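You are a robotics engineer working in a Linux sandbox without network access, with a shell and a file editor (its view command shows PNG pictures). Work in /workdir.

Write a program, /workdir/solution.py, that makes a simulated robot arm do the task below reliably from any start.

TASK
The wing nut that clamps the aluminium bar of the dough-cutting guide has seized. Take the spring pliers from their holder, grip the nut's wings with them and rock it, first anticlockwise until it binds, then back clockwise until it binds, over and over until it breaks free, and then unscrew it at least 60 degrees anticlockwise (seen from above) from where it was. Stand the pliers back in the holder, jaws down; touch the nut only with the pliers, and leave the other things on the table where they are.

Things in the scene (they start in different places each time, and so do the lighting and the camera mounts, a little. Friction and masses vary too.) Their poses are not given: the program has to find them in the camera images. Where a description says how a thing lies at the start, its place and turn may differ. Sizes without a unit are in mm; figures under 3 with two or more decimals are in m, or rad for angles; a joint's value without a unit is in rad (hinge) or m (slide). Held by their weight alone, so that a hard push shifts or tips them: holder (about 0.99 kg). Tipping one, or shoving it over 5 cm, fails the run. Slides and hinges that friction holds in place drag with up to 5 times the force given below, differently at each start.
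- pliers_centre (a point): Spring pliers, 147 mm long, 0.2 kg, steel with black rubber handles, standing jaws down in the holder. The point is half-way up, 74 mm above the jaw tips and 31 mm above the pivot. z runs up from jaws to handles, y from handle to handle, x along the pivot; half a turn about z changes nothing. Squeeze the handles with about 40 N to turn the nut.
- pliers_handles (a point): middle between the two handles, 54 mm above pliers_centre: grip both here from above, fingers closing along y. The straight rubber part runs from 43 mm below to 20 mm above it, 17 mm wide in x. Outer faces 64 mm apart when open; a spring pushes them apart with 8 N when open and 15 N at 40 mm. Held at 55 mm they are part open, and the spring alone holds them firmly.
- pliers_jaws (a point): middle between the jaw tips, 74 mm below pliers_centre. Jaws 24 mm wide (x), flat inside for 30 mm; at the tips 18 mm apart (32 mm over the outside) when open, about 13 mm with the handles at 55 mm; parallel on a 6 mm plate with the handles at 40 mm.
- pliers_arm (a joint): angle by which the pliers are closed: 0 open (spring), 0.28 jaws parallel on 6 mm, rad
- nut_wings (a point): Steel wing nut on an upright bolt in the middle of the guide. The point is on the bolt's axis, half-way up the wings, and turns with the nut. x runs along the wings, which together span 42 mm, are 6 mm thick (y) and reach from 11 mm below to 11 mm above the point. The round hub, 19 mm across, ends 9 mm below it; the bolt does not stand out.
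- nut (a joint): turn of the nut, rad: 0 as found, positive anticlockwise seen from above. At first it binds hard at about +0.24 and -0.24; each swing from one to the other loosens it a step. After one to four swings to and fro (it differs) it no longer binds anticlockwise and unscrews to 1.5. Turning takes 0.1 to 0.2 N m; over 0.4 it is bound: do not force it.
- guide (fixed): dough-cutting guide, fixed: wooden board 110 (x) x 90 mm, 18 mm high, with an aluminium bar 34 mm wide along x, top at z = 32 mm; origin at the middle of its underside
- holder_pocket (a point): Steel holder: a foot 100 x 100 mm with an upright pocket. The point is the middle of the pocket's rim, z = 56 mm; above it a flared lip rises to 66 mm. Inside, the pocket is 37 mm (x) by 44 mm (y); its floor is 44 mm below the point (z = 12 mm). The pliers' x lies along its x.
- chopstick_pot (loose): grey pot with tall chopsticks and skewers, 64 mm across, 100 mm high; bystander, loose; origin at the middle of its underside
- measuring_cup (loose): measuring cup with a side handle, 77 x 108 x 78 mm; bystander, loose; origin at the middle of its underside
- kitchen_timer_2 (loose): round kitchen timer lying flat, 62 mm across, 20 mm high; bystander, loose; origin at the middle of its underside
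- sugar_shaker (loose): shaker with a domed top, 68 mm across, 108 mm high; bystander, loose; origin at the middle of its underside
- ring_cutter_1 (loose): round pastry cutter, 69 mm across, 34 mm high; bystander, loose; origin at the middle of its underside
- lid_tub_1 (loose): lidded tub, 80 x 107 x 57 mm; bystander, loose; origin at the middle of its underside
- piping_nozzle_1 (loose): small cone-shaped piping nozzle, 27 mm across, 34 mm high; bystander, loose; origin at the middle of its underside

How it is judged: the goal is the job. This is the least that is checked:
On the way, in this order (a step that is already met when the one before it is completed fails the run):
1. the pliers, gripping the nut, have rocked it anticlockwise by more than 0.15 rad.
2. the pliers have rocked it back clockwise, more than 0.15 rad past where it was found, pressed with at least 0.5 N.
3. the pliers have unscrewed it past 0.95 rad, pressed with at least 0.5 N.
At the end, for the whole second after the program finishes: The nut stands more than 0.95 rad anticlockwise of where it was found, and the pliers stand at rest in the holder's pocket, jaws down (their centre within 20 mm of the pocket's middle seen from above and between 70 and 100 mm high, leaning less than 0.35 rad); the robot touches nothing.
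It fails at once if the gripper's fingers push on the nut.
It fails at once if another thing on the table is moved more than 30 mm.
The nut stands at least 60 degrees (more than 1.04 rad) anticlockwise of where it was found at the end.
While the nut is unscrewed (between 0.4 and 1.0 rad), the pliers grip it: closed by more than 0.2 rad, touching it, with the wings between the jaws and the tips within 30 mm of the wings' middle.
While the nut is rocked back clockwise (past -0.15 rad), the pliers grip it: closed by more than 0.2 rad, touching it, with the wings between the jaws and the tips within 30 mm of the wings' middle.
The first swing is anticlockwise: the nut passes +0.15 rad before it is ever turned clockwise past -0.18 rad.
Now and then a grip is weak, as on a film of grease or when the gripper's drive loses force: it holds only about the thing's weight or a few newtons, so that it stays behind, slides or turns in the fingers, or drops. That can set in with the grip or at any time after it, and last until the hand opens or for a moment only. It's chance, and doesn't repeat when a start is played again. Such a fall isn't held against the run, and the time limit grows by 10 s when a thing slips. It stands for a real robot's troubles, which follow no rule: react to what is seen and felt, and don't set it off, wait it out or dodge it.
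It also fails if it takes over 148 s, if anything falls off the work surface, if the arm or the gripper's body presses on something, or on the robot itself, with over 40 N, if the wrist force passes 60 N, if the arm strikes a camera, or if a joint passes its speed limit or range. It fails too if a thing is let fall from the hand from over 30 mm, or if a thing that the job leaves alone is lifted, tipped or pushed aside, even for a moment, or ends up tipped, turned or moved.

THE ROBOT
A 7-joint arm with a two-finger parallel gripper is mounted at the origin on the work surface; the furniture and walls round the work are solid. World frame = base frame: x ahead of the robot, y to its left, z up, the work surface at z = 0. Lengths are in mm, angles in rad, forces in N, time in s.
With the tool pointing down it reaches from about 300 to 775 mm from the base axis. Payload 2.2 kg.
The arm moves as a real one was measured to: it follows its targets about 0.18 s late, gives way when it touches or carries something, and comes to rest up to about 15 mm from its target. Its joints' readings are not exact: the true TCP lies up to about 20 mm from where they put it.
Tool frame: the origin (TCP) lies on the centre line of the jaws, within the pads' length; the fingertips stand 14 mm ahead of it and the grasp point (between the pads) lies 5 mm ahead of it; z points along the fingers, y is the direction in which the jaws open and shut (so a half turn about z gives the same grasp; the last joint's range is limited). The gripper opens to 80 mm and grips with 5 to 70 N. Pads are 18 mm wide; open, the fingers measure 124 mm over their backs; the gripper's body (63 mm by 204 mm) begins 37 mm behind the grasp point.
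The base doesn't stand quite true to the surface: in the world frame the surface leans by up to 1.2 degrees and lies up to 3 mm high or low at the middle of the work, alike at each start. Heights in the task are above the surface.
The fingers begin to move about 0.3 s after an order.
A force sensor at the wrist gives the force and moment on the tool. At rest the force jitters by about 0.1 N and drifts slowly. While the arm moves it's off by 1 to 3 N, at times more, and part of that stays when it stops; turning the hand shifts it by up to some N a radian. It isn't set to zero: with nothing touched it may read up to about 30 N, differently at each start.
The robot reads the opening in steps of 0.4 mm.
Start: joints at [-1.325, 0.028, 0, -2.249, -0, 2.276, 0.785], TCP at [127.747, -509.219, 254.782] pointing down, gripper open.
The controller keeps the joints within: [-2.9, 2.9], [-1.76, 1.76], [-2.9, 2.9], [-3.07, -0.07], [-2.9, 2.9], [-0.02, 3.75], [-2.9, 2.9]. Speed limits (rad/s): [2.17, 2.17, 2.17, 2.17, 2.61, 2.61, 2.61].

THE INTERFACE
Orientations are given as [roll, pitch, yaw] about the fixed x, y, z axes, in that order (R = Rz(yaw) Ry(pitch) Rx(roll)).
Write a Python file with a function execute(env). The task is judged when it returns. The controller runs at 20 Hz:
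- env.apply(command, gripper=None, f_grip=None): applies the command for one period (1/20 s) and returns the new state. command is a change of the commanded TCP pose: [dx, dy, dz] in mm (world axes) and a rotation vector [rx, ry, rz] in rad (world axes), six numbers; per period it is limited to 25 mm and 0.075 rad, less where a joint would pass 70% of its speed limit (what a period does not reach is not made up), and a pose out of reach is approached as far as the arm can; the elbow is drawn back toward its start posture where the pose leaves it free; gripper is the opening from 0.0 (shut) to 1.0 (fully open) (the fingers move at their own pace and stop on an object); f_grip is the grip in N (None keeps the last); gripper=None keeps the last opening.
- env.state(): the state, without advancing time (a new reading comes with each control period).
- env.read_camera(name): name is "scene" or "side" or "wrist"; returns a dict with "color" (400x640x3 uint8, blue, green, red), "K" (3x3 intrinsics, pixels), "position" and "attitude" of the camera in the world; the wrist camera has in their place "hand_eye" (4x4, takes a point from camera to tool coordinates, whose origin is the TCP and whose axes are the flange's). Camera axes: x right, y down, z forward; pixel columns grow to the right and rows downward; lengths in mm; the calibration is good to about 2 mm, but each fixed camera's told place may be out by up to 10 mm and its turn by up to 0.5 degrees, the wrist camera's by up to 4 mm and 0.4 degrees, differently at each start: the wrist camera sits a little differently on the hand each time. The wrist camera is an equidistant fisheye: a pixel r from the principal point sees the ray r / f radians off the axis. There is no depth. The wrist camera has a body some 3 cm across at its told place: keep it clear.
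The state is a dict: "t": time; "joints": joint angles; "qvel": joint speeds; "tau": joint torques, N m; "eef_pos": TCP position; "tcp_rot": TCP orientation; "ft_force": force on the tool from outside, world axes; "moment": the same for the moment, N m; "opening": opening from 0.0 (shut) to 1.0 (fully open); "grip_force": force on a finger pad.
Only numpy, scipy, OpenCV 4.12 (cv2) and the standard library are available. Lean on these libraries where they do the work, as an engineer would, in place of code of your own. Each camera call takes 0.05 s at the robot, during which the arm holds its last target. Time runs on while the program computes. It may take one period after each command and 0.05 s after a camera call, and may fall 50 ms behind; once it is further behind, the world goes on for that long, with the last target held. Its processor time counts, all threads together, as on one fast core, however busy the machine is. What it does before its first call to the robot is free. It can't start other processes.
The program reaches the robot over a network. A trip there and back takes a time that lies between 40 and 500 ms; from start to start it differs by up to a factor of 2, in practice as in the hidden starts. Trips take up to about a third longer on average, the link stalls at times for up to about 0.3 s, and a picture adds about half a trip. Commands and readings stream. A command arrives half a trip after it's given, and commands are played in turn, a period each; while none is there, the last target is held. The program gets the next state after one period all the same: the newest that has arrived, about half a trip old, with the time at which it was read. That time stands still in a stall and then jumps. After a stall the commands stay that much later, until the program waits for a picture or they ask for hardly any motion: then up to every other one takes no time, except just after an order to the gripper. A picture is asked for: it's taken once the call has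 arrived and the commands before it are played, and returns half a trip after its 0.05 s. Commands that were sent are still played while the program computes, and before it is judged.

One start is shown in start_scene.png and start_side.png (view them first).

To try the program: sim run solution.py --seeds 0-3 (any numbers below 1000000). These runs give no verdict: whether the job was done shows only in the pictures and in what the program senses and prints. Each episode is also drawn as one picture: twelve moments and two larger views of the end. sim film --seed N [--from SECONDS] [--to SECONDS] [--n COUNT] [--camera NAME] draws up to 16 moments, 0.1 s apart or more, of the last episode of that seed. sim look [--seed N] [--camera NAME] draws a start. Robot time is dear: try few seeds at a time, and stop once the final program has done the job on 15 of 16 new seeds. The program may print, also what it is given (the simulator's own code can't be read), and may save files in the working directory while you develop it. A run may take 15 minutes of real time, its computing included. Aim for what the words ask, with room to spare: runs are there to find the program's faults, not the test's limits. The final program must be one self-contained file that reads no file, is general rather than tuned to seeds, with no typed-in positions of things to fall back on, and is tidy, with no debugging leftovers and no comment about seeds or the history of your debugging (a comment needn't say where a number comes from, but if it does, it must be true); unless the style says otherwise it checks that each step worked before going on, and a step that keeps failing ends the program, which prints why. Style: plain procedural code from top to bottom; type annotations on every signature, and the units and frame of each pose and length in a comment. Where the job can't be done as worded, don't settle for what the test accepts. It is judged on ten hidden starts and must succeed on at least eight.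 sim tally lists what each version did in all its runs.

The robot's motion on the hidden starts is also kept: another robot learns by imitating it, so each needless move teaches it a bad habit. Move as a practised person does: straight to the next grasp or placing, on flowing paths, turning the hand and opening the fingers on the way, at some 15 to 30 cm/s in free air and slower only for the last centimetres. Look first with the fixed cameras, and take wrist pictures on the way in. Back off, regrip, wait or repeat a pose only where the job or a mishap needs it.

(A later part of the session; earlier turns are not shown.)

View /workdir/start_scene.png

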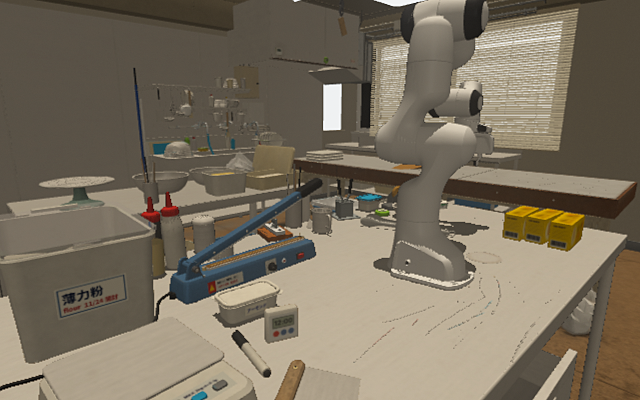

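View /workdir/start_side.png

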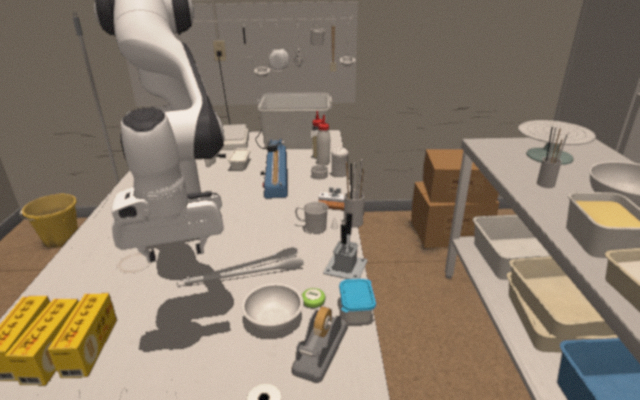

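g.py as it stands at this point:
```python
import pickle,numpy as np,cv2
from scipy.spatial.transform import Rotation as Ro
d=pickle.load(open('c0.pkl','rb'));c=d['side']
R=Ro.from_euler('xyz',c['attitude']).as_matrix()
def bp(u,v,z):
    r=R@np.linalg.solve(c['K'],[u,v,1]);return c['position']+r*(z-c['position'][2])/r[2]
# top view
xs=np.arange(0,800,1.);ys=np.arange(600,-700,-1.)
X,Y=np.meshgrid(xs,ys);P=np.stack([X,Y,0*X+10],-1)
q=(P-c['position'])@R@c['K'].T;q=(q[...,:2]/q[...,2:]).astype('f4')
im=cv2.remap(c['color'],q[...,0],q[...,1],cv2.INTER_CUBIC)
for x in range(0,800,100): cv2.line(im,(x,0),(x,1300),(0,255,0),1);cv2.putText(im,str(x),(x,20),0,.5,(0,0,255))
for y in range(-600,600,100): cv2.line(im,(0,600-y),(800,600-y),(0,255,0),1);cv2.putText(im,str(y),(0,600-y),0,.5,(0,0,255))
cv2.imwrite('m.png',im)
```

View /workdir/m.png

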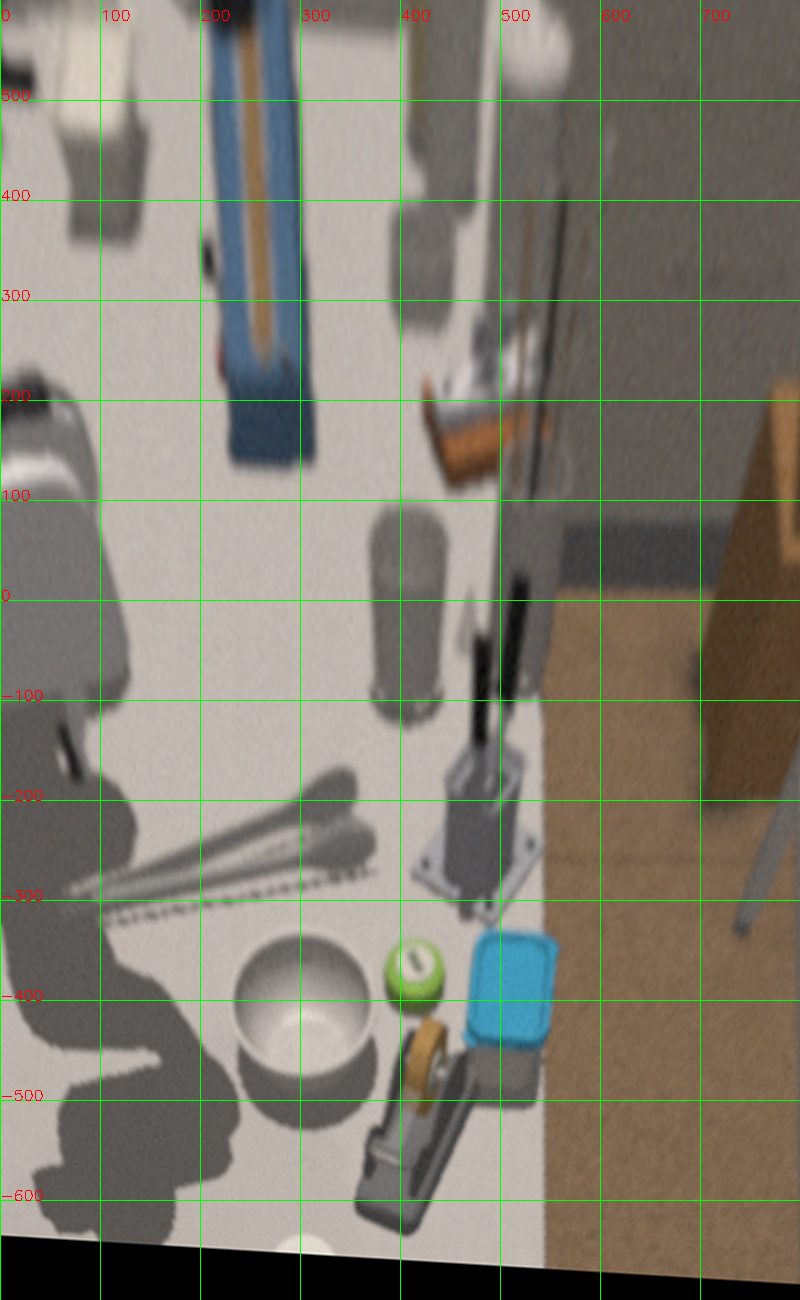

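```bash
cd /workdir; mkdir -p d; cat > p1.py <<'E'
import numpy as np, pickle, time
from scipy.spatial.transform import Rotation as Ro
def execute(env):
    s=env.state()
    cp=np.array(s['eef_pos']); yaw=s['tcp_rot'][2]
    log=[];pics=[]
    def step(p,y,g=None):
        nonlocal cp,yaw
        s=env.apply([*(p-cp),0,0,y-yaw],gripper=g); cp=p.copy();yaw=y
        log.append((cp,yaw,s))
    def move(p,y,g=None,hold=12):
        p=np.array(p,float);p0=cp.copy();y0=yaw
        n=int(max(np.linalg.norm(p-p0)/200*1.5,abs(y-y0)/0.8*1.5,0.6)*20)
        for i in range(1,n+1):
            u=i/n;u=u*u*(3-2*u);step(p0+(p-p0)*u,y0+(y-y0)*u,g)
        for i in range(hold): step(cp,yaw)
    def pic():
        c=env.read_camera('wrist');s=env.state();pics.append((c,s));print(len(pics)-1,round(s['t'],2),(s['eef_pos']-cp).round(1),(s['tcp_rot']).round(3),round(yaw,3),s['ft_force'].round(1),s['moment'].round(2))
    pic()
    move([430,-280,330],-0.5);pic()
    move([478,-260,280],-0.5);pic()
    move([478,-260,220],-0.5);pic()
    move([478,-260,220],0.5);pic()
    move([440,-260,360],0.);pic()
    move([440,-50,360],0.);pic()
    move([460,170,360],0.3);pic()
    move([485,170,260],0.3);pic()
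    move([485,170,190],0.3);pic()
    move([485,170,190],0.9,0.6);pic()
    pickle.dump((log,pics),open('/workdir/d/s0.pkl','wb'))
E
sim run p1.py --seeds 0; python3 -c "
import cv2,numpy as np,pickle
l,p=pickle.load(open('d/s0.pkl','rb'))
im=[c['color'] for c,s in p[1:]]
cv2.imwrite('m.png',np.vstack([np.hstack(im[i*3:i*3+3]) for i in range(3)]))"
```

View /workdir/m.png

```text
seed 0: ran (30.48 s)
  peaks (forces smoothed over 0.04 s; joint_speed as a share of its limit): {'wrist_N': 1.21, 'joint_speed': 0.3}
  printed:
    0 0.56 [-0. -0. -0.] [ 3.142e+00 -2.000e-03 -1.325e+00] -1.325 [ 2.4  4.4 -7.5] [ 0.14 -0.01  0.04]
    1 4.9 [-3.3  3.4 -1.5] [ 3.126 -0.014 -0.522] -0.5 [ 0.5  4.2 -7.9] [0.14 0.04 0.03]
    2 7.09 [-3.9  4.6 -1.3] [-3.128e+00  2.000e-03 -4.900e-01] -0.5 [ 0.2  4.7 -7.8] [0.09 0.03 0.02]
    3 9.25 [ 2.2  1.3 -0.1] [-3.127  0.009 -0.49 ] -0.5 [ 0.4  4.1 -7.5] [0.07 0.02 0.03]
    4 12.64 [3.3 2.5 0. ] [-3.131e+00 -2.000e-03  4.730e-01] 0.5 [-0.2  2.5 -7.7] [-0.    0.01 -0.  ]
    5 15.28 [-0.2 -1.3 -2.9] [ 3.126e+00 -3.000e-03  1.800e-02] 0.0 [-0.1  3.2 -7.8] [0.08 0.03 0.01]
    6 18.37 [ 8.7 -2.  -1.1] [3.137e+00 2.000e-03 1.600e-02] 0.0 [-0.1  3.  -7.7] [ 0.06  0.01 -0.  ]
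    7 21.51 [-5.4 -2.  -1.5] [-3.136e+00  1.000e-03  3.110e-01] 0.3 [-0.5  3.1 -7.6] [ 0.05 -0.01 -0.  ]
    8 23.85 [ 1.1  1.6 -0.8] [-3.124  0.01   0.309] 0.3 [-0.5  2.8 -7.5] [ 0.04 -0.02  0.  ]
    9 26.07 [ 1.4  1.3 -1.9] [-3.127  0.01   0.308] 0.3 [-0.3  2.5 -7. ] [ 0.04 -0.03 -0.  ]
    10 28.91 [ 1.1  2.9 -1.8] [-3.13   0.004  0.871] 0.9 [ 0.1  1.6 -7.6] [ 0.01 -0.06 -0.01]
seed 0 drawn, picture: /workdir/pics/film_2_0.png
1 run
```

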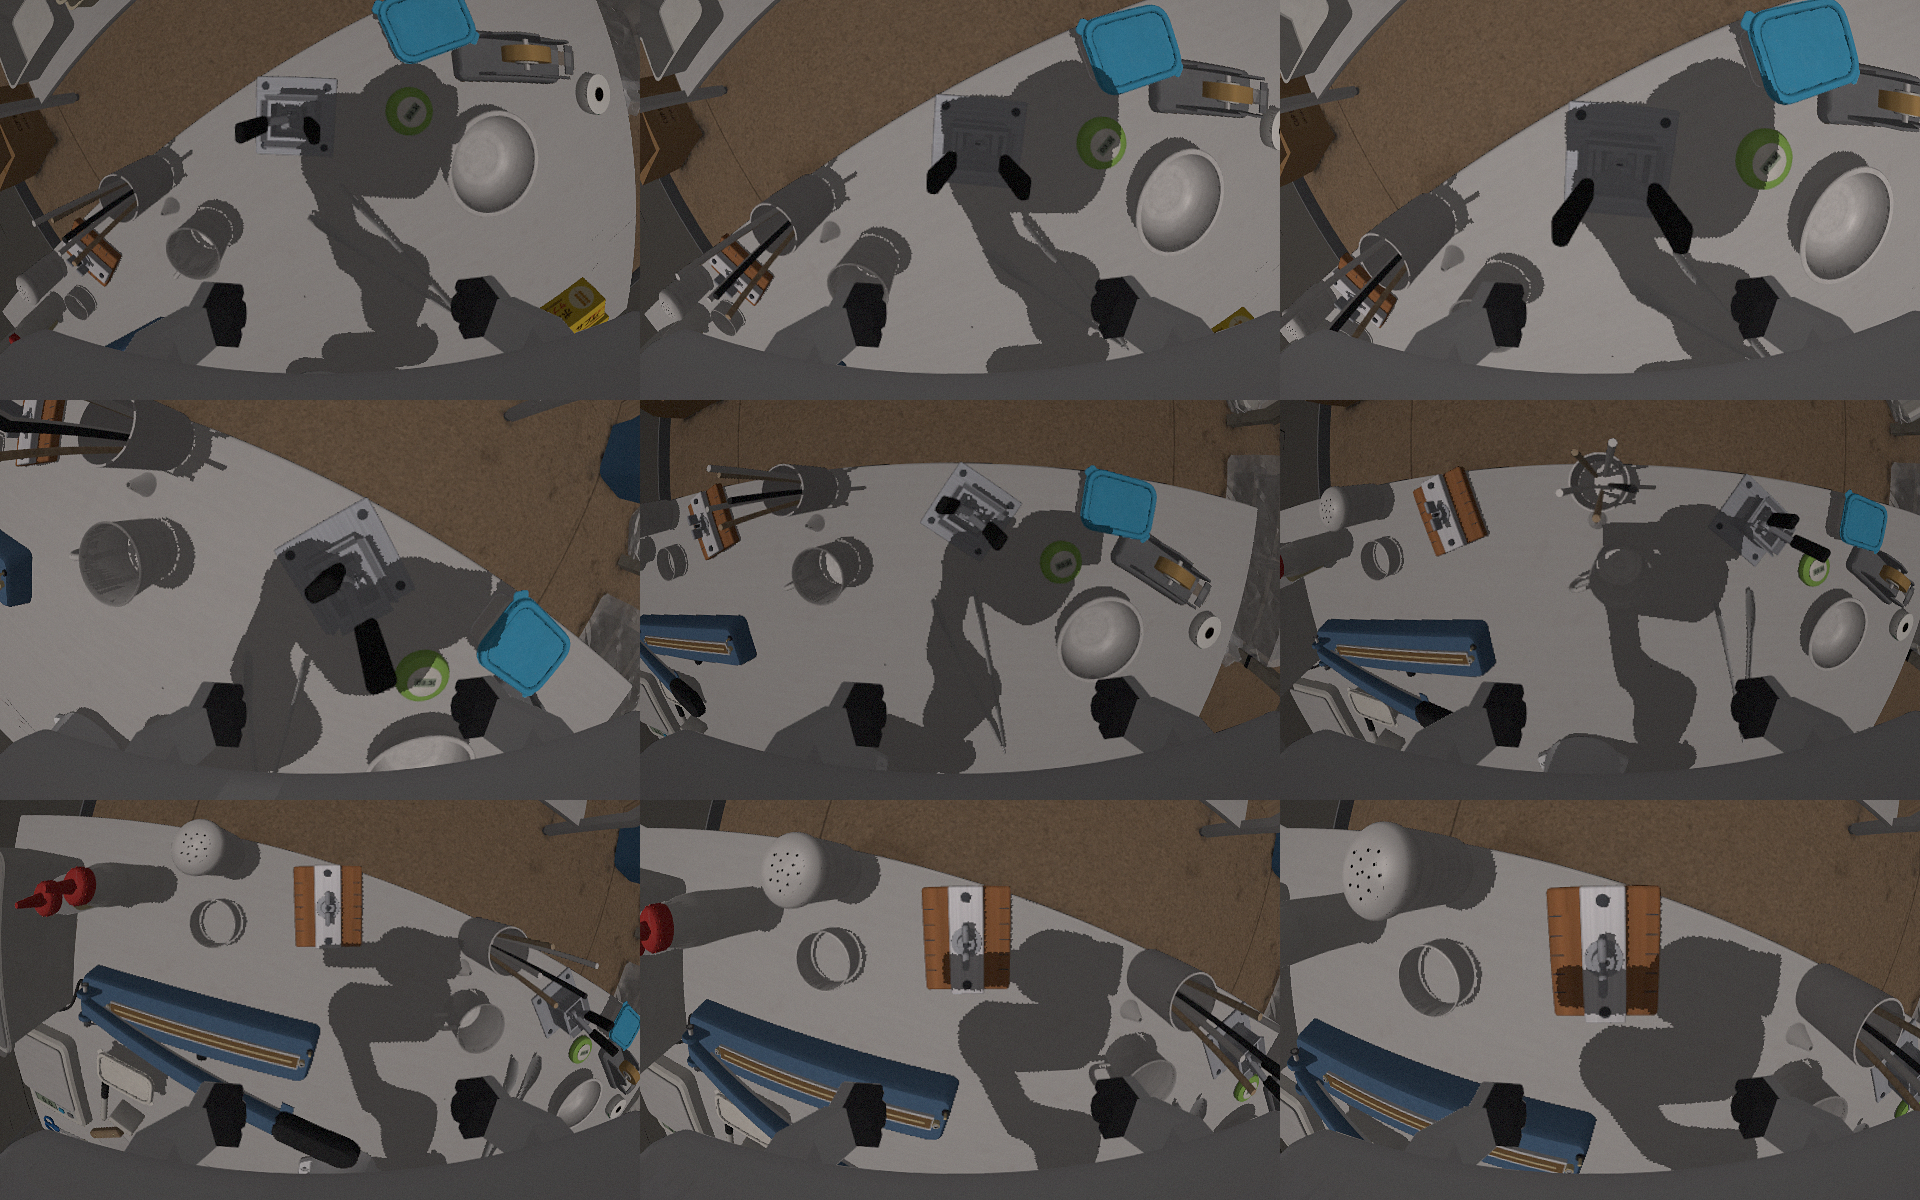

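```bash
cd /workdir; python3 -c "
import cv2,numpy as np,pickle
l,p=pickle.load(open('d/s0.pkl','rb'))
def cr(i,u,v,w=80):
    a=p[i][0]['color'][max(v-w,0):max(v-w,0)+2*w,u-w:u+w].astype('f4')
    a=(255*(a/190)**.75).clip(0,255).astype('u1')
    return cv2.resize(a,(640,640),interpolation=cv2.INTER_CUBIC)
im=[cr(1,290,120,64),cr(3,340,180),cr(4,345,195,100),cr(8,326,140,64),cr(9,325,155),cr(10,325,155)]
cv2.imwrite('m.png',np.vstack([np.hstack(im[i*3:i*3+3]) for i in range(2)]))
np.set_printoptions(suppress=True,linewidth=200,precision=3)
for c,y,s in l[48:130]: print(round(s['t'],2),c.round(1),(s['eef_pos']).round(1),round(y,3),s['tcp_rot'],s['ft_force'].round(1),s['moment'])
"
```

View /workdir/m.png

View /workdir/pics/film_2_0.png

```text
2.99 [ 413.8 -292.3  326. ] [ 321.9 -369.4  298.1] -0.544 [ 3.121 -0.004 -0.829] [ 1.1  2.9 -7.4] [ 0.148 -0.011  0.036]
3.08 [ 417.4 -289.5  326.9] [ 334.4 -357.2  300.3] -0.534 [ 3.121 -0.004 -0.791] [ 1.9  6.1 -6.9] [0.159 0.    0.028]
3.13 [ 420.7 -287.1  327.7] [ 341.1 -350.8  301.5] -0.525 [ 3.12  -0.005 -0.771] [ 0.9  4.5 -7.8] [ 0.148 -0.     0.018]
3.21 [ 423.4 -285.   328.4] [ 351.  -341.7  303.7] -0.518 [ 3.119 -0.005 -0.742] [ 0.5  3.7 -7.8] [ 0.163 -0.003  0.027]
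3.26 [ 425.7 -283.2  329. ] [ 357.5 -336.   305.3] -0.512 [ 3.119 -0.006 -0.722] [ 1.9  4.7 -7.7] [ 0.164 -0.02   0.034]
3.31 [ 427.6 -281.8  329.4] [ 363.8 -330.5  307.2] -0.507 [ 3.118 -0.007 -0.704] [ 2.1  3.3 -8.2] [ 0.161 -0.009  0.032]
3.36 [ 428.9 -280.8  329.7] [ 369.5 -325.5  309. ] -0.503 [ 3.118 -0.007 -0.688] [ 1.5  3.9 -8. ] [ 0.211 -0.07   0.036]
3.41 [ 429.7 -280.2  329.9] [ 374.2 -321.4  310.7] -0.501 [ 3.117 -0.008 -0.675] [ 0.3  4.4 -7.4] [ 0.187 -0.02   0.03 ]
3.44 [ 430. -280.  330.] [ 376.9 -319.   311.8] -0.5 [ 3.117 -0.009 -0.667] [ 0.7  4.4 -7. ] [ 0.167 -0.002  0.027]
3.44 [ 430. -280.  330.] [ 376.9 -319.   311.8] -0.5 [ 3.117 -0.009 -0.667] [ 0.7  4.4 -7. ] [ 0.167 -0.002  0.027]
3.49 [ 430. -280.  330.] [ 380.7 -315.6  313.3] -0.5 [ 3.117 -0.009 -0.654] [ 0.7  5.  -8.5] [0.147 0.037 0.027]
3.54 [ 430. -280.  330.] [ 384.6 -312.1  315. ] -0.5 [ 3.116 -0.01  -0.641] [ 1.1  3.9 -9.3] [0.143 0.024 0.028]
3.63 [ 430. -280.  330.] [ 392.2 -305.1  318.4] -0.5 [ 3.116 -0.012 -0.617] [ 0.   3.9 -9.3] [0.137 0.011 0.026]
3.68 [ 430. -280.  330.] [ 396.4 -301.1  320.3] -0.5 [ 3.116 -0.013 -0.604] [ 0.8  4.1 -7.5] [0.162 0.015 0.028]
3.75 [ 430. -280.  330.] [ 402.1 -295.8  322.8] -0.5 [ 3.115 -0.014 -0.587] [ 0.6  4.5 -8.1] [0.174 0.018 0.035]
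3.8 [ 430. -280.  330.] [ 406.1 -292.   324.3] -0.5 [ 3.116 -0.015 -0.576] [ 1.2  4.  -7. ] [0.169 0.007 0.026]
3.84 [ 430. -280.  330.] [ 409.3 -289.2  325.4] -0.5 [ 3.116 -0.015 -0.567] [ 1.3  4.8 -7.2] [0.176 0.018 0.034]
3.88 [ 430. -280.  330.] [ 411.7 -287.1  326.2] -0.5 [ 3.116 -0.015 -0.56 ] [ 1.5  5.  -7.4] [0.19  0.005 0.028]
3.92 [ 430. -280.  330.] [ 415.  -284.4  327.1] -0.5 [ 3.117 -0.016 -0.551] [ 0.3  4.9 -7.9] [0.188 0.017 0.031]
4.0 [ 430. -280.  330.] [ 419.2 -281.1  328. ] -0.5 [ 3.118 -0.016 -0.54 ] [ 0.1  5.1 -7.7] [0.182 0.002 0.028]
4.05 [ 430. -280.  330.] [ 421.5 -279.4  328.4] -0.5 [ 3.118 -0.015 -0.535] [ 0.9  4.6 -7.6] [0.18  0.007 0.021]
4.94 [ 430.9 -279.6  329. ] [ 426.7 -276.6  328.5] -0.5 [ 3.126 -0.014 -0.522] [ 0.6  4.3 -7.8] [0.143 0.03  0.027]
4.99 [ 433.6 -278.5  326.3] [ 426.8 -276.6  328.5] -0.5 [ 3.126 -0.014 -0.522] [ 0.6  4.1 -7.9] [0.13  0.035 0.027]
5.12 [ 437.5 -276.9  322.2] [ 426.8 -276.5  328.5] -0.5 [ 3.126 -0.013 -0.522] [ 0.3  4.2 -8. ] [0.137 0.032 0.026]
5.17 [ 442.4 -274.8  317. ] [ 426.8 -276.5  328.5] -0.5 [ 3.126 -0.013 -0.522] [ 0.4  4.  -7.9] [0.132 0.038 0.03 ]
5.17 [ 448.1 -272.5  311.2] [ 426.8 -276.5  328.5] -0.5 [ 3.126 -0.013 -0.522] [ 0.4  4.  -7.9] [0.132 0.038 0.03 ]
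5.22 [ 454. -270.  305.] [ 426.8 -276.6  328.5] -0.5 [ 3.126 -0.013 -0.522] [ 0.4  4.1 -7.8] [0.13  0.038 0.022]
5.27 [ 459.9 -267.5  298.8] [ 426.8 -276.5  328.5] -0.5 [ 3.127 -0.013 -0.522] [ 0.5  4.1 -7.9] [0.131 0.036 0.019]
5.36 [ 465.6 -265.2  293. ] [ 426.8 -276.5  328.5] -0.5 [ 3.127 -0.013 -0.522] [ 0.4  4.2 -7.8] [0.141 0.033 0.024]
5.41 [ 470.5 -263.1  287.8] [ 426.8 -276.6  328.5] -0.5 [ 3.126 -0.014 -0.522] [ 0.4  4.2 -7.9] [0.129 0.038 0.024]
5.42 [ 474.4 -261.5  283.7] [ 426.8 -276.6  328.5] -0.5 [ 3.126 -0.013 -0.522] [ 0.4  4.1 -7.8] [0.141 0.039 0.034]
5.43 [ 477.1 -260.4  281. ] [ 426.8 -276.5  328.5] -0.5 [ 3.127 -0.013 -0.522] [ 0.4  4.2 -7.9] [0.129 0.035 0.025]
5.48 [ 478. -260.  280.] [ 426.8 -276.6  328.5] -0.5 [ 3.127 -0.013 -0.522] [ 0.5  4.2 -7.9] [0.135 0.038 0.027]
5.53 [ 478. -260.  280.] [ 426.8 -276.6  328.5] -0.5 [ 3.127 -0.013 -0.522] [ 0.4  4.1 -7.9] [0.133 0.036 0.03 ]
5.66 [ 478. -260.  280.] [ 426.8 -276.5  328.4] -0.5 [ 3.127 -0.013 -0.522] [ 0.5  4.1 -7.8] [0.125 0.044 0.028]
5.73 [ 478. -260.  280.] [ 427.1 -276.1  328.1] -0.5 [ 3.127 -0.013 -0.521] [ 0.7  3.6 -6.7] [0.092 0.066 0.021]
5.78 [ 478. -260.  280.] [ 427.8 -275.3  327.1] -0.5 [ 3.128 -0.011 -0.519] [ 0.3  3.2 -6.8] [0.093 0.075 0.018]
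5.83 [ 478. -260.  280.] [ 428.9 -274.1  325.6] -0.5 [ 3.128 -0.008 -0.516] [ 0.2  3.5 -6.9] [0.11  0.097 0.018]
5.83 [ 478. -260.  280.] [ 428.9 -274.1  325.6] -0.5 [ 3.128 -0.008 -0.516] [ 0.2  3.5 -6.9] [0.11  0.097 0.018]
5.87 [ 478. -260.  280.] [ 430.8 -272.6  323.6] -0.5 [ 3.13  -0.006 -0.511] [ 0.3  3.2 -6.8] [0.112 0.086 0.016]
5.92 [ 478. -260.  280.] [ 434.  -270.5  320.2] -0.5 [ 3.131 -0.005 -0.504] [ 0.5  3.3 -6.3] [0.086 0.084 0.016]
6.03 [ 478. -260.  280.] [ 444.9 -265.   308.4] -0.5 [ 3.138 -0.004 -0.493] [ 0.7  4.2 -6.9] [0.104 0.039 0.028]
6.08 [ 478. -260.  280.] [ 450.3 -262.4  302.3] -0.5 [ 3.141 -0.003 -0.491] [ 0.5  5.2 -8. ] [0.117 0.037 0.027]
6.12 [ 478. -260.  280.] [ 454.8 -260.3  297.1] -0.5 [-3.139 -0.002 -0.489] [ 0.5  4.7 -7.7] [0.1   0.011 0.019]
6.17 [ 478. -260.  280.] [ 460.  -257.9  291.1] -0.5 [-3.136 -0.001 -0.488] [ 0.1  4.  -6.5] [ 0.114 -0.019  0.021]
7.14 [ 478.  -260.   278.8] [ 474.2 -255.3  278.7] -0.5 [-3.128  0.002 -0.49 ] [ 0.4  4.6 -7.7] [0.093 0.042 0.017]
7.21 [ 478.  -260.   275.6] [ 474.1 -255.4  278.6] -0.5 [-3.128  0.002 -0.49 ] [ 0.2  4.6 -7.7] [0.093 0.036 0.023]
7.26 [ 478.  -260.   270.6] [ 474.1 -255.4  278.7] -0.5 [-3.128  0.001 -0.49 ] [ 0.3  4.6 -7.8] [0.092 0.032 0.02 ]
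7.28 [ 478.  -260.   264.4] [ 474.1 -255.4  278.7] -0.5 [-3.128  0.002 -0.49 ] [ 0.4  4.7 -7.8] [0.087 0.041 0.03 ]
7.3 [ 478.  -260.   257.4] [ 474.1 -255.4  278.7] -0.5 [-3.128  0.001 -0.49 ] [ 0.4  4.6 -7.8] [0.089 0.033 0.025]
7.35 [ 478. -260.  250.] [ 474.1 -255.4  278.7] -0.5 [-3.128  0.002 -0.49 ] [ 0.5  4.7 -7.7] [0.088 0.033 0.024]
7.4 [ 478.  -260.   242.6] [ 474.1 -255.4  278.7] -0.5 [-3.128  0.001 -0.49 ] [ 0.4  4.5 -7.8] [0.084 0.034 0.02 ]
7.53 [ 478.  -260.   235.6] [ 474.1 -255.4  278.6] -0.5 [-3.128  0.002 -0.49 ] [ 0.4  4.5 -7.9] [0.089 0.029 0.026]
7.58 [ 478.  -260.   229.4] [ 474.1 -255.4  278.7] -0.5 [-3.128  0.002 -0.49 ] [ 0.4  4.6 -7.8] [0.096 0.038 0.028]
7.62 [ 478.  -260.   224.4] [ 474.1 -255.4  278.7] -0.5 [-3.128  0.001 -0.49 ] [ 0.4  4.6 -7.9] [0.087 0.03  0.023]
7.67 [ 478.  -260.   221.2] [ 474.1 -255.4  278.7] -0.5 [-3.128  0.002 -0.49 ] [ 0.4  4.6 -7.8] [0.087 0.028 0.025]
7.7 [ 478. -260.  220.] [ 474.1 -255.4  278.7] -0.5 [-3.128  0.001 -0.49 ] [ 0.4  4.5 -7.8] [0.084 0.039 0.022]
7.75 [ 478. -260.  220.] [ 474.1 -255.4  278.6] -0.5 [-3.128  0.002 -0.49 ] [ 0.4  4.6 -7.9] [0.093 0.03  0.024]
7.8 [ 478. -260.  220.] [ 474.1 -255.4  278.6] -0.5 [-3.128  0.002 -0.49 ] [ 0.5  4.7 -7.5] [0.088 0.04  0.027]
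7.88 [ 478. -260.  220.] [ 474.3 -255.6  277.7] -0.5 [-3.128  0.002 -0.49 ] [ 0.6  4.9 -6.8] [0.095 0.05  0.02 ]
7.92 [ 478. -260.  220.] [ 474.9 -255.8  275.9] -0.5 [-3.127  0.002 -0.49 ] [ 0.3  5.1 -6.8] [0.084 0.049 0.021]
7.97 [ 478. -260.  220.] [ 475.5 -256.1  273.8] -0.5 [-3.127  0.002 -0.49 ] [ 0.2  4.3 -6.7] [0.085 0.043 0.021]
8.02 [ 478. -260.  220.] [ 476.4 -256.6  270.2] -0.5 [-3.126  0.002 -0.49 ] [ 0.3  3.8 -6.9] [0.086 0.025 0.027]
8.07 [ 478. -260.  220.] [ 477.3 -257.1  265.2] -0.5 [-3.126  0.002 -0.491] [ 0.1  5.1 -6.7] [0.071 0.023 0.021]
8.11 [ 478. -260.  220.] [ 477.8 -257.5  260.2] -0.5 [-3.126  0.002 -0.491] [ 0.5  4.1 -6.3] [0.079 0.019 0.023]
8.16 [ 478. -260.  220.] [ 478.3 -257.8  253.3] -0.5 [-3.125  0.003 -0.491] [-0.1  3.9 -7.4] [0.068 0.018 0.023]
8.21 [ 478. -260.  220.] [ 478.7 -258.1  246.1] -0.5 [-3.125  0.004 -0.491] [-1.   5.  -7.1] [0.066 0.032 0.02 ]
8.26 [ 478. -260.  220.] [ 478.9 -258.2  239.2] -0.5 [-3.125  0.006 -0.491] [ 1.4  3.8 -8.1] [0.07  0.017 0.025]
8.31 [ 478. -260.  220.] [ 479.1 -258.3  233. ] -0.5 [-3.124  0.007 -0.491] [ 0.3  3.8 -8.2] [0.074 0.026 0.024]
9.29 [ 478. -260.  220.] [ 480.2 -258.8  219.9] -0.498 [-3.127  0.009 -0.49 ] [ 0.5  4.1 -7.6] [0.07  0.015 0.017]
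9.34 [ 478. -260.  220.] [ 480.2 -258.8  219.9] -0.492 [-3.127  0.009 -0.49 ] [ 0.5  4.2 -7.6] [0.065 0.018 0.025]
9.39 [ 478. -260.  220.] [ 480.2 -258.8  219.9] -0.481 [-3.127  0.009 -0.49 ] [ 0.4  4.2 -7.5] [0.068 0.027 0.026]
9.4 [ 478. -260.  220.] [ 480.2 -258.8  219.9] -0.467 [-3.127  0.009 -0.49 ] [ 0.5  4.1 -7.6] [0.069 0.016 0.021]
9.43 [ 478. -260.  220.] [ 480.2 -258.7  219.9] -0.45 [-3.127  0.009 -0.49 ] [ 0.5  4.2 -7.5] [0.069 0.022 0.023]
9.47 [ 478. -260.  220.] [ 480.2 -258.7  219.9] -0.43 [-3.127  0.009 -0.49 ] [ 0.6  4.1 -7.6] [0.069 0.019 0.02 ]
9.53 [ 478. -260.  220.] [ 480.2 -258.8  219.9] -0.406 [-3.127  0.009 -0.49 ] [ 0.6  4.1 -7.7] [0.074 0.021 0.023]
9.62 [ 478. -260.  220.] [ 480.2 -258.8  219.9] -0.38 [-3.127  0.009 -0.49 ] [ 0.5  4.2 -7.5] [0.073 0.02  0.019]
9.7 [ 478. -260.  220.] [ 480.2 -258.8  219.9] -0.351 [-3.127  0.009 -0.49 ] [ 0.4  4.1 -7.5] [0.067 0.018 0.02 ]
9.75 [ 478. -260.  220.] [ 480.2 -258.8  219.9] -0.32 [-3.127  0.009 -0.49 ] [ 0.4  4.  -7.6] [0.071 0.018 0.023]
9.8 [ 478. -260.  220.] [ 480.2 -258.8  219.9] -0.287 [-3.127  0.009 -0.49 ] [ 0.5  4.2 -7.6] [0.073 0.018 0.019]
9.85 [ 478. -260.  220.] [ 480.2 -258.8  219.9] -0.253 [-3.127  0.009 -0.49 ] [ 0.5  4.1 -7.5] [0.075 0.022 0.019]
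9.9 [ 478. -260.  220.] [ 480.2 -258.8  220. ] -0.216 [-3.127  0.009 -0.49 ] [ 0.4  4.1 -7.6] [0.06  0.022 0.017]
```

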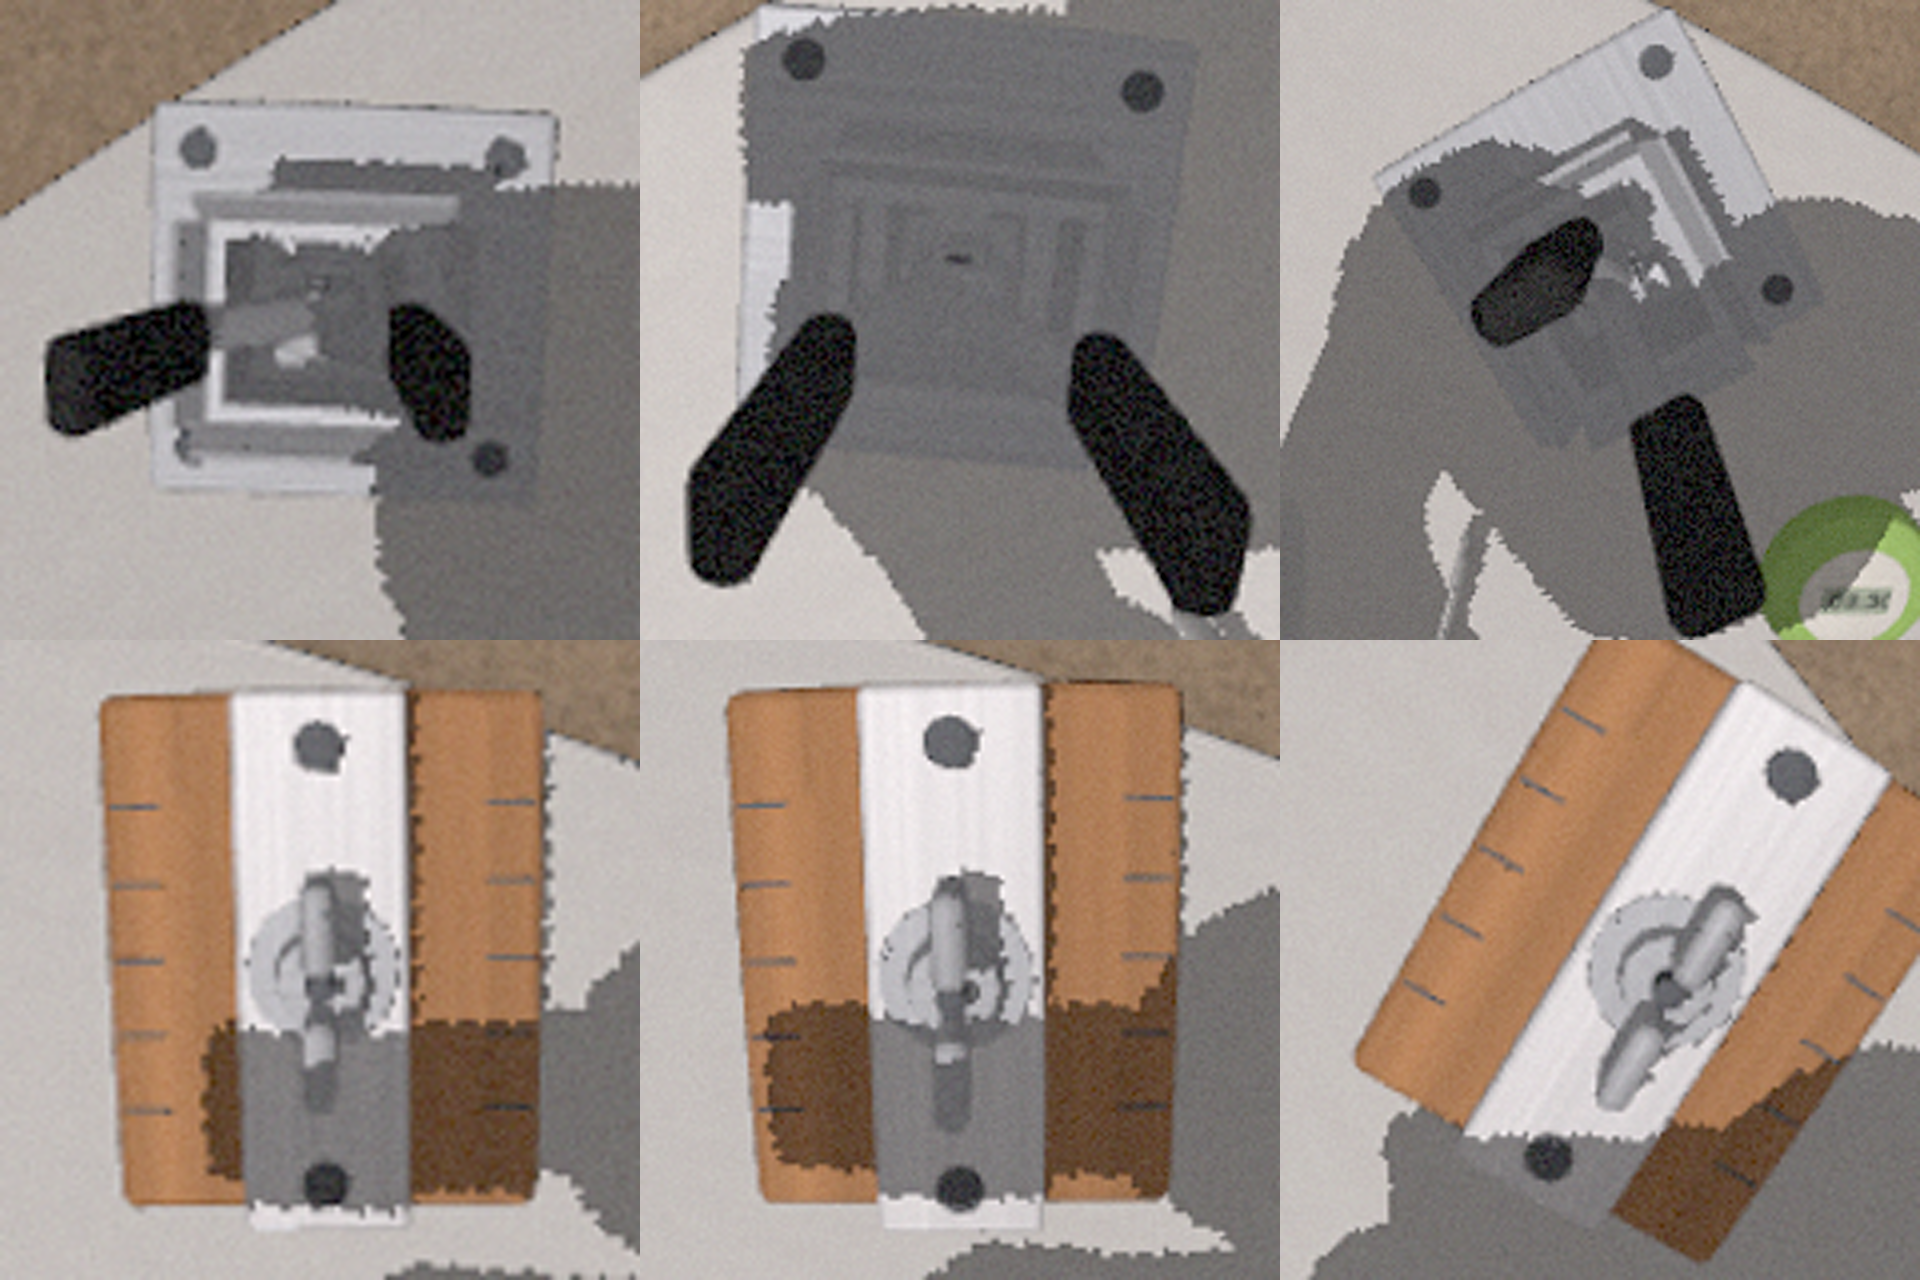

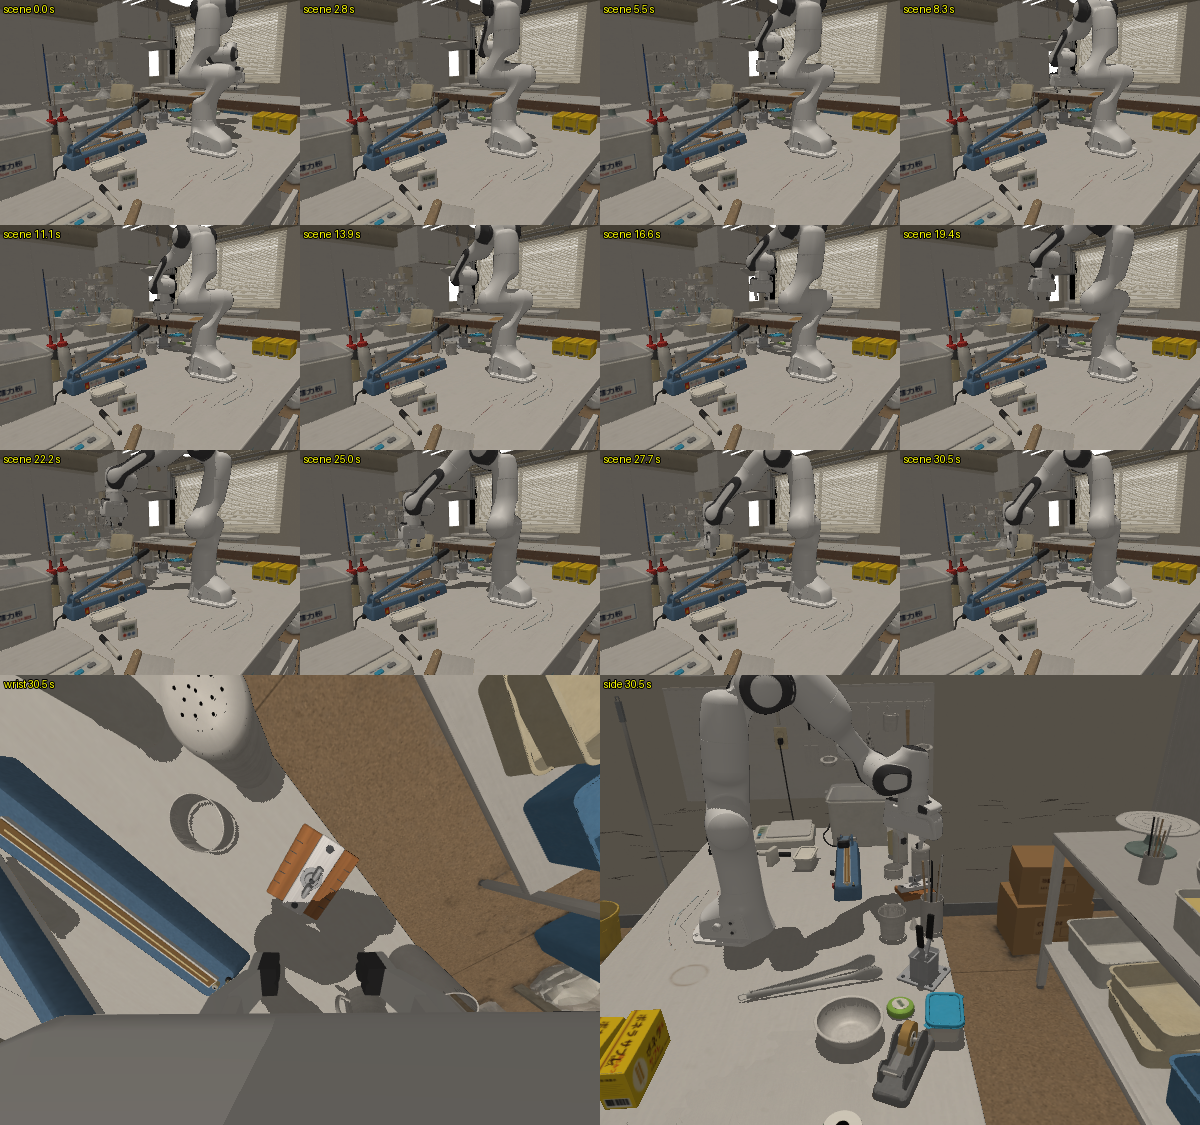

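```bash
cd /workdir; cat > lib.py <<'E'
import pickle,numpy as np,cv2
from scipy.spatial.transform import Rotation as Ro
from scipy.optimize import least_squares
np.set_printoptions(suppress=True,linewidth=200,precision=3)
def T(p,e):
    M=np.eye(4);M[:3,:3]=Ro.from_euler('xyz',e).as_matrix();M[:3,3]=p;return M
def camT(c,s): return T(s['eef_pos'],s['tcp_rot'])@c['hand_eye']
def proj(c,M,P):
    q=(np.asarray(P,float)-M[:3,3])@M[:3,:3];r=np.hypot(q[...,0],q[...,1]);th=np.arctan2(r,q[...,2]);K=c['K']
    return q[...,:2]*(K[0,0]*th/np.maximum(r,1e-9))[...,None]+K[:2,2]
def ray(c,M,uv):
    K=c['K'];d=(np.asarray(uv,float)-K[:2,2])/K[0,0];th=np.linalg.norm(d,axis=-1,keepdims=True)
    return np.concatenate([d*np.sinc(th/np.pi),np.cos(th)],-1)@M[:3,:3].T
def tri(obs):
    A=0;b=0
    for c,s,uv in obs:
        M=camT(c,s);r=ray(c,M,uv);Pm=np.eye(3)-np.outer(r,r);A=A+Pm;b=b+Pm@M[:3,3]
    X=np.linalg.solve(A,b);return X,np.array([proj(c,camT(c,s),X)-uv for c,s,uv in obs]).round(1).tolist()
def ortho(c,M,O,h=80,sc=4):
    g=np.arange(-h,h,1/sc);X,Y=np.meshgrid(-g,-g,indexing='ij');P=np.stack([X,Y,0*X],-1)@O[:3,:3].T+O[:3,3]
    q=proj(c,M,P).astype('f4');return cv2.remap(c['color'],q[...,0],q[...,1],cv2.INTER_CUBIC)
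E
cat > g.py <<'E'
from lib import *
l,p=pickle.load(open('d/s0.pkl','rb'))
def dots(i,box):
    g=cv2.cvtColor(p[i][0]['color'],cv2.COLOR_BGR2GRAY)
    k=cv2.morphologyEx(cv2.GaussianBlur(g,(0,0),1),cv2.MORPH_CLOSE,cv2.getStructuringElement(2,(21,21)))
    m=(g<0.65*k).astype('u1');n,lab,st,ce=cv2.connectedComponentsWithStats(m)
    print(i,[(ce[j].round(1).tolist(),st[j,4]) for j in range(1,n) if 25<st[j,4]<250 and box[0]<ce[j][0]<box[1] and box[2]<ce[j][1]<box[3] and st[j,4]>.6*st[j,2]*st[j,3]])
for i in (1,2,3,4): dots(i,(250,420,60,230))
for i in (7,8,9,10): dots(i,(260,400,60,230))
print('chop',tri([(*p[6],(332,42)),(*p[5],(70,68))]),tri([(*p[6],(280,92)),(*p[5],(70,68))]),tri([(*p[6],(332,42)),(*p[7],(597,166))]))
E
python3 g.py; python3 -c "
import cv2,numpy as np,pickle
l,p=pickle.load(open('d/s0.pkl','rb'))
im=[cv2.resize((p[i][0]['color'][v:v+200,u:u+200]*1.4).clip(0,255).astype('u1'),(600,600),interpolation=cv2.INTER_CUBIC) for i,u,v in ((5,40,0),(6,220,0),(7,440,80))]
cv2.imwrite('m.png',np.hstack(im))"
```

View /workdir/m.png

```text
1 [([265.2, 85.5], np.int32(46)), ([323.5, 147.3], np.int32(37))]
2 [([305.3, 105.1], np.int32(56)), ([375.3, 111.8], np.int32(59))]
3 [([300.6, 114.5], np.int32(85)), ([385.2, 122.5], np.int32(84))]
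4 [([362.2, 113.9], np.int32(92)), ([289.7, 155.1], np.int32(75)), ([400.0, 185.1], np.int32(71))]
7 [([327.3, 73.0], np.int32(47))]
8 [([343.8, 95.9], np.int32(49)), ([325.5, 97.1], np.int32(85)), ([306.2, 167.9], np.int32(191)), ([326.8, 184.5], np.int32(68))]
9 [([322.3, 100.1], np.int32(149)), ([324.5, 211.9], np.int32(105)), ([372.4, 210.3], np.int32(46))]
10 [([372.6, 108.5], np.int32(139)), ([311.7, 204.4], np.int32(103))]
chop (array([548.708, -47.82 , 230.629]), [[-0.2, 4.8], [-0.4, -3.8]]) (array([534.684, -14.039, 199.629]), [[4.7, -21.4], [-2.3, 17.5]]) (array([552.95 , -47.573, 238.257]), [[0.0, -3.4], [-1.1, 2.1]])
```

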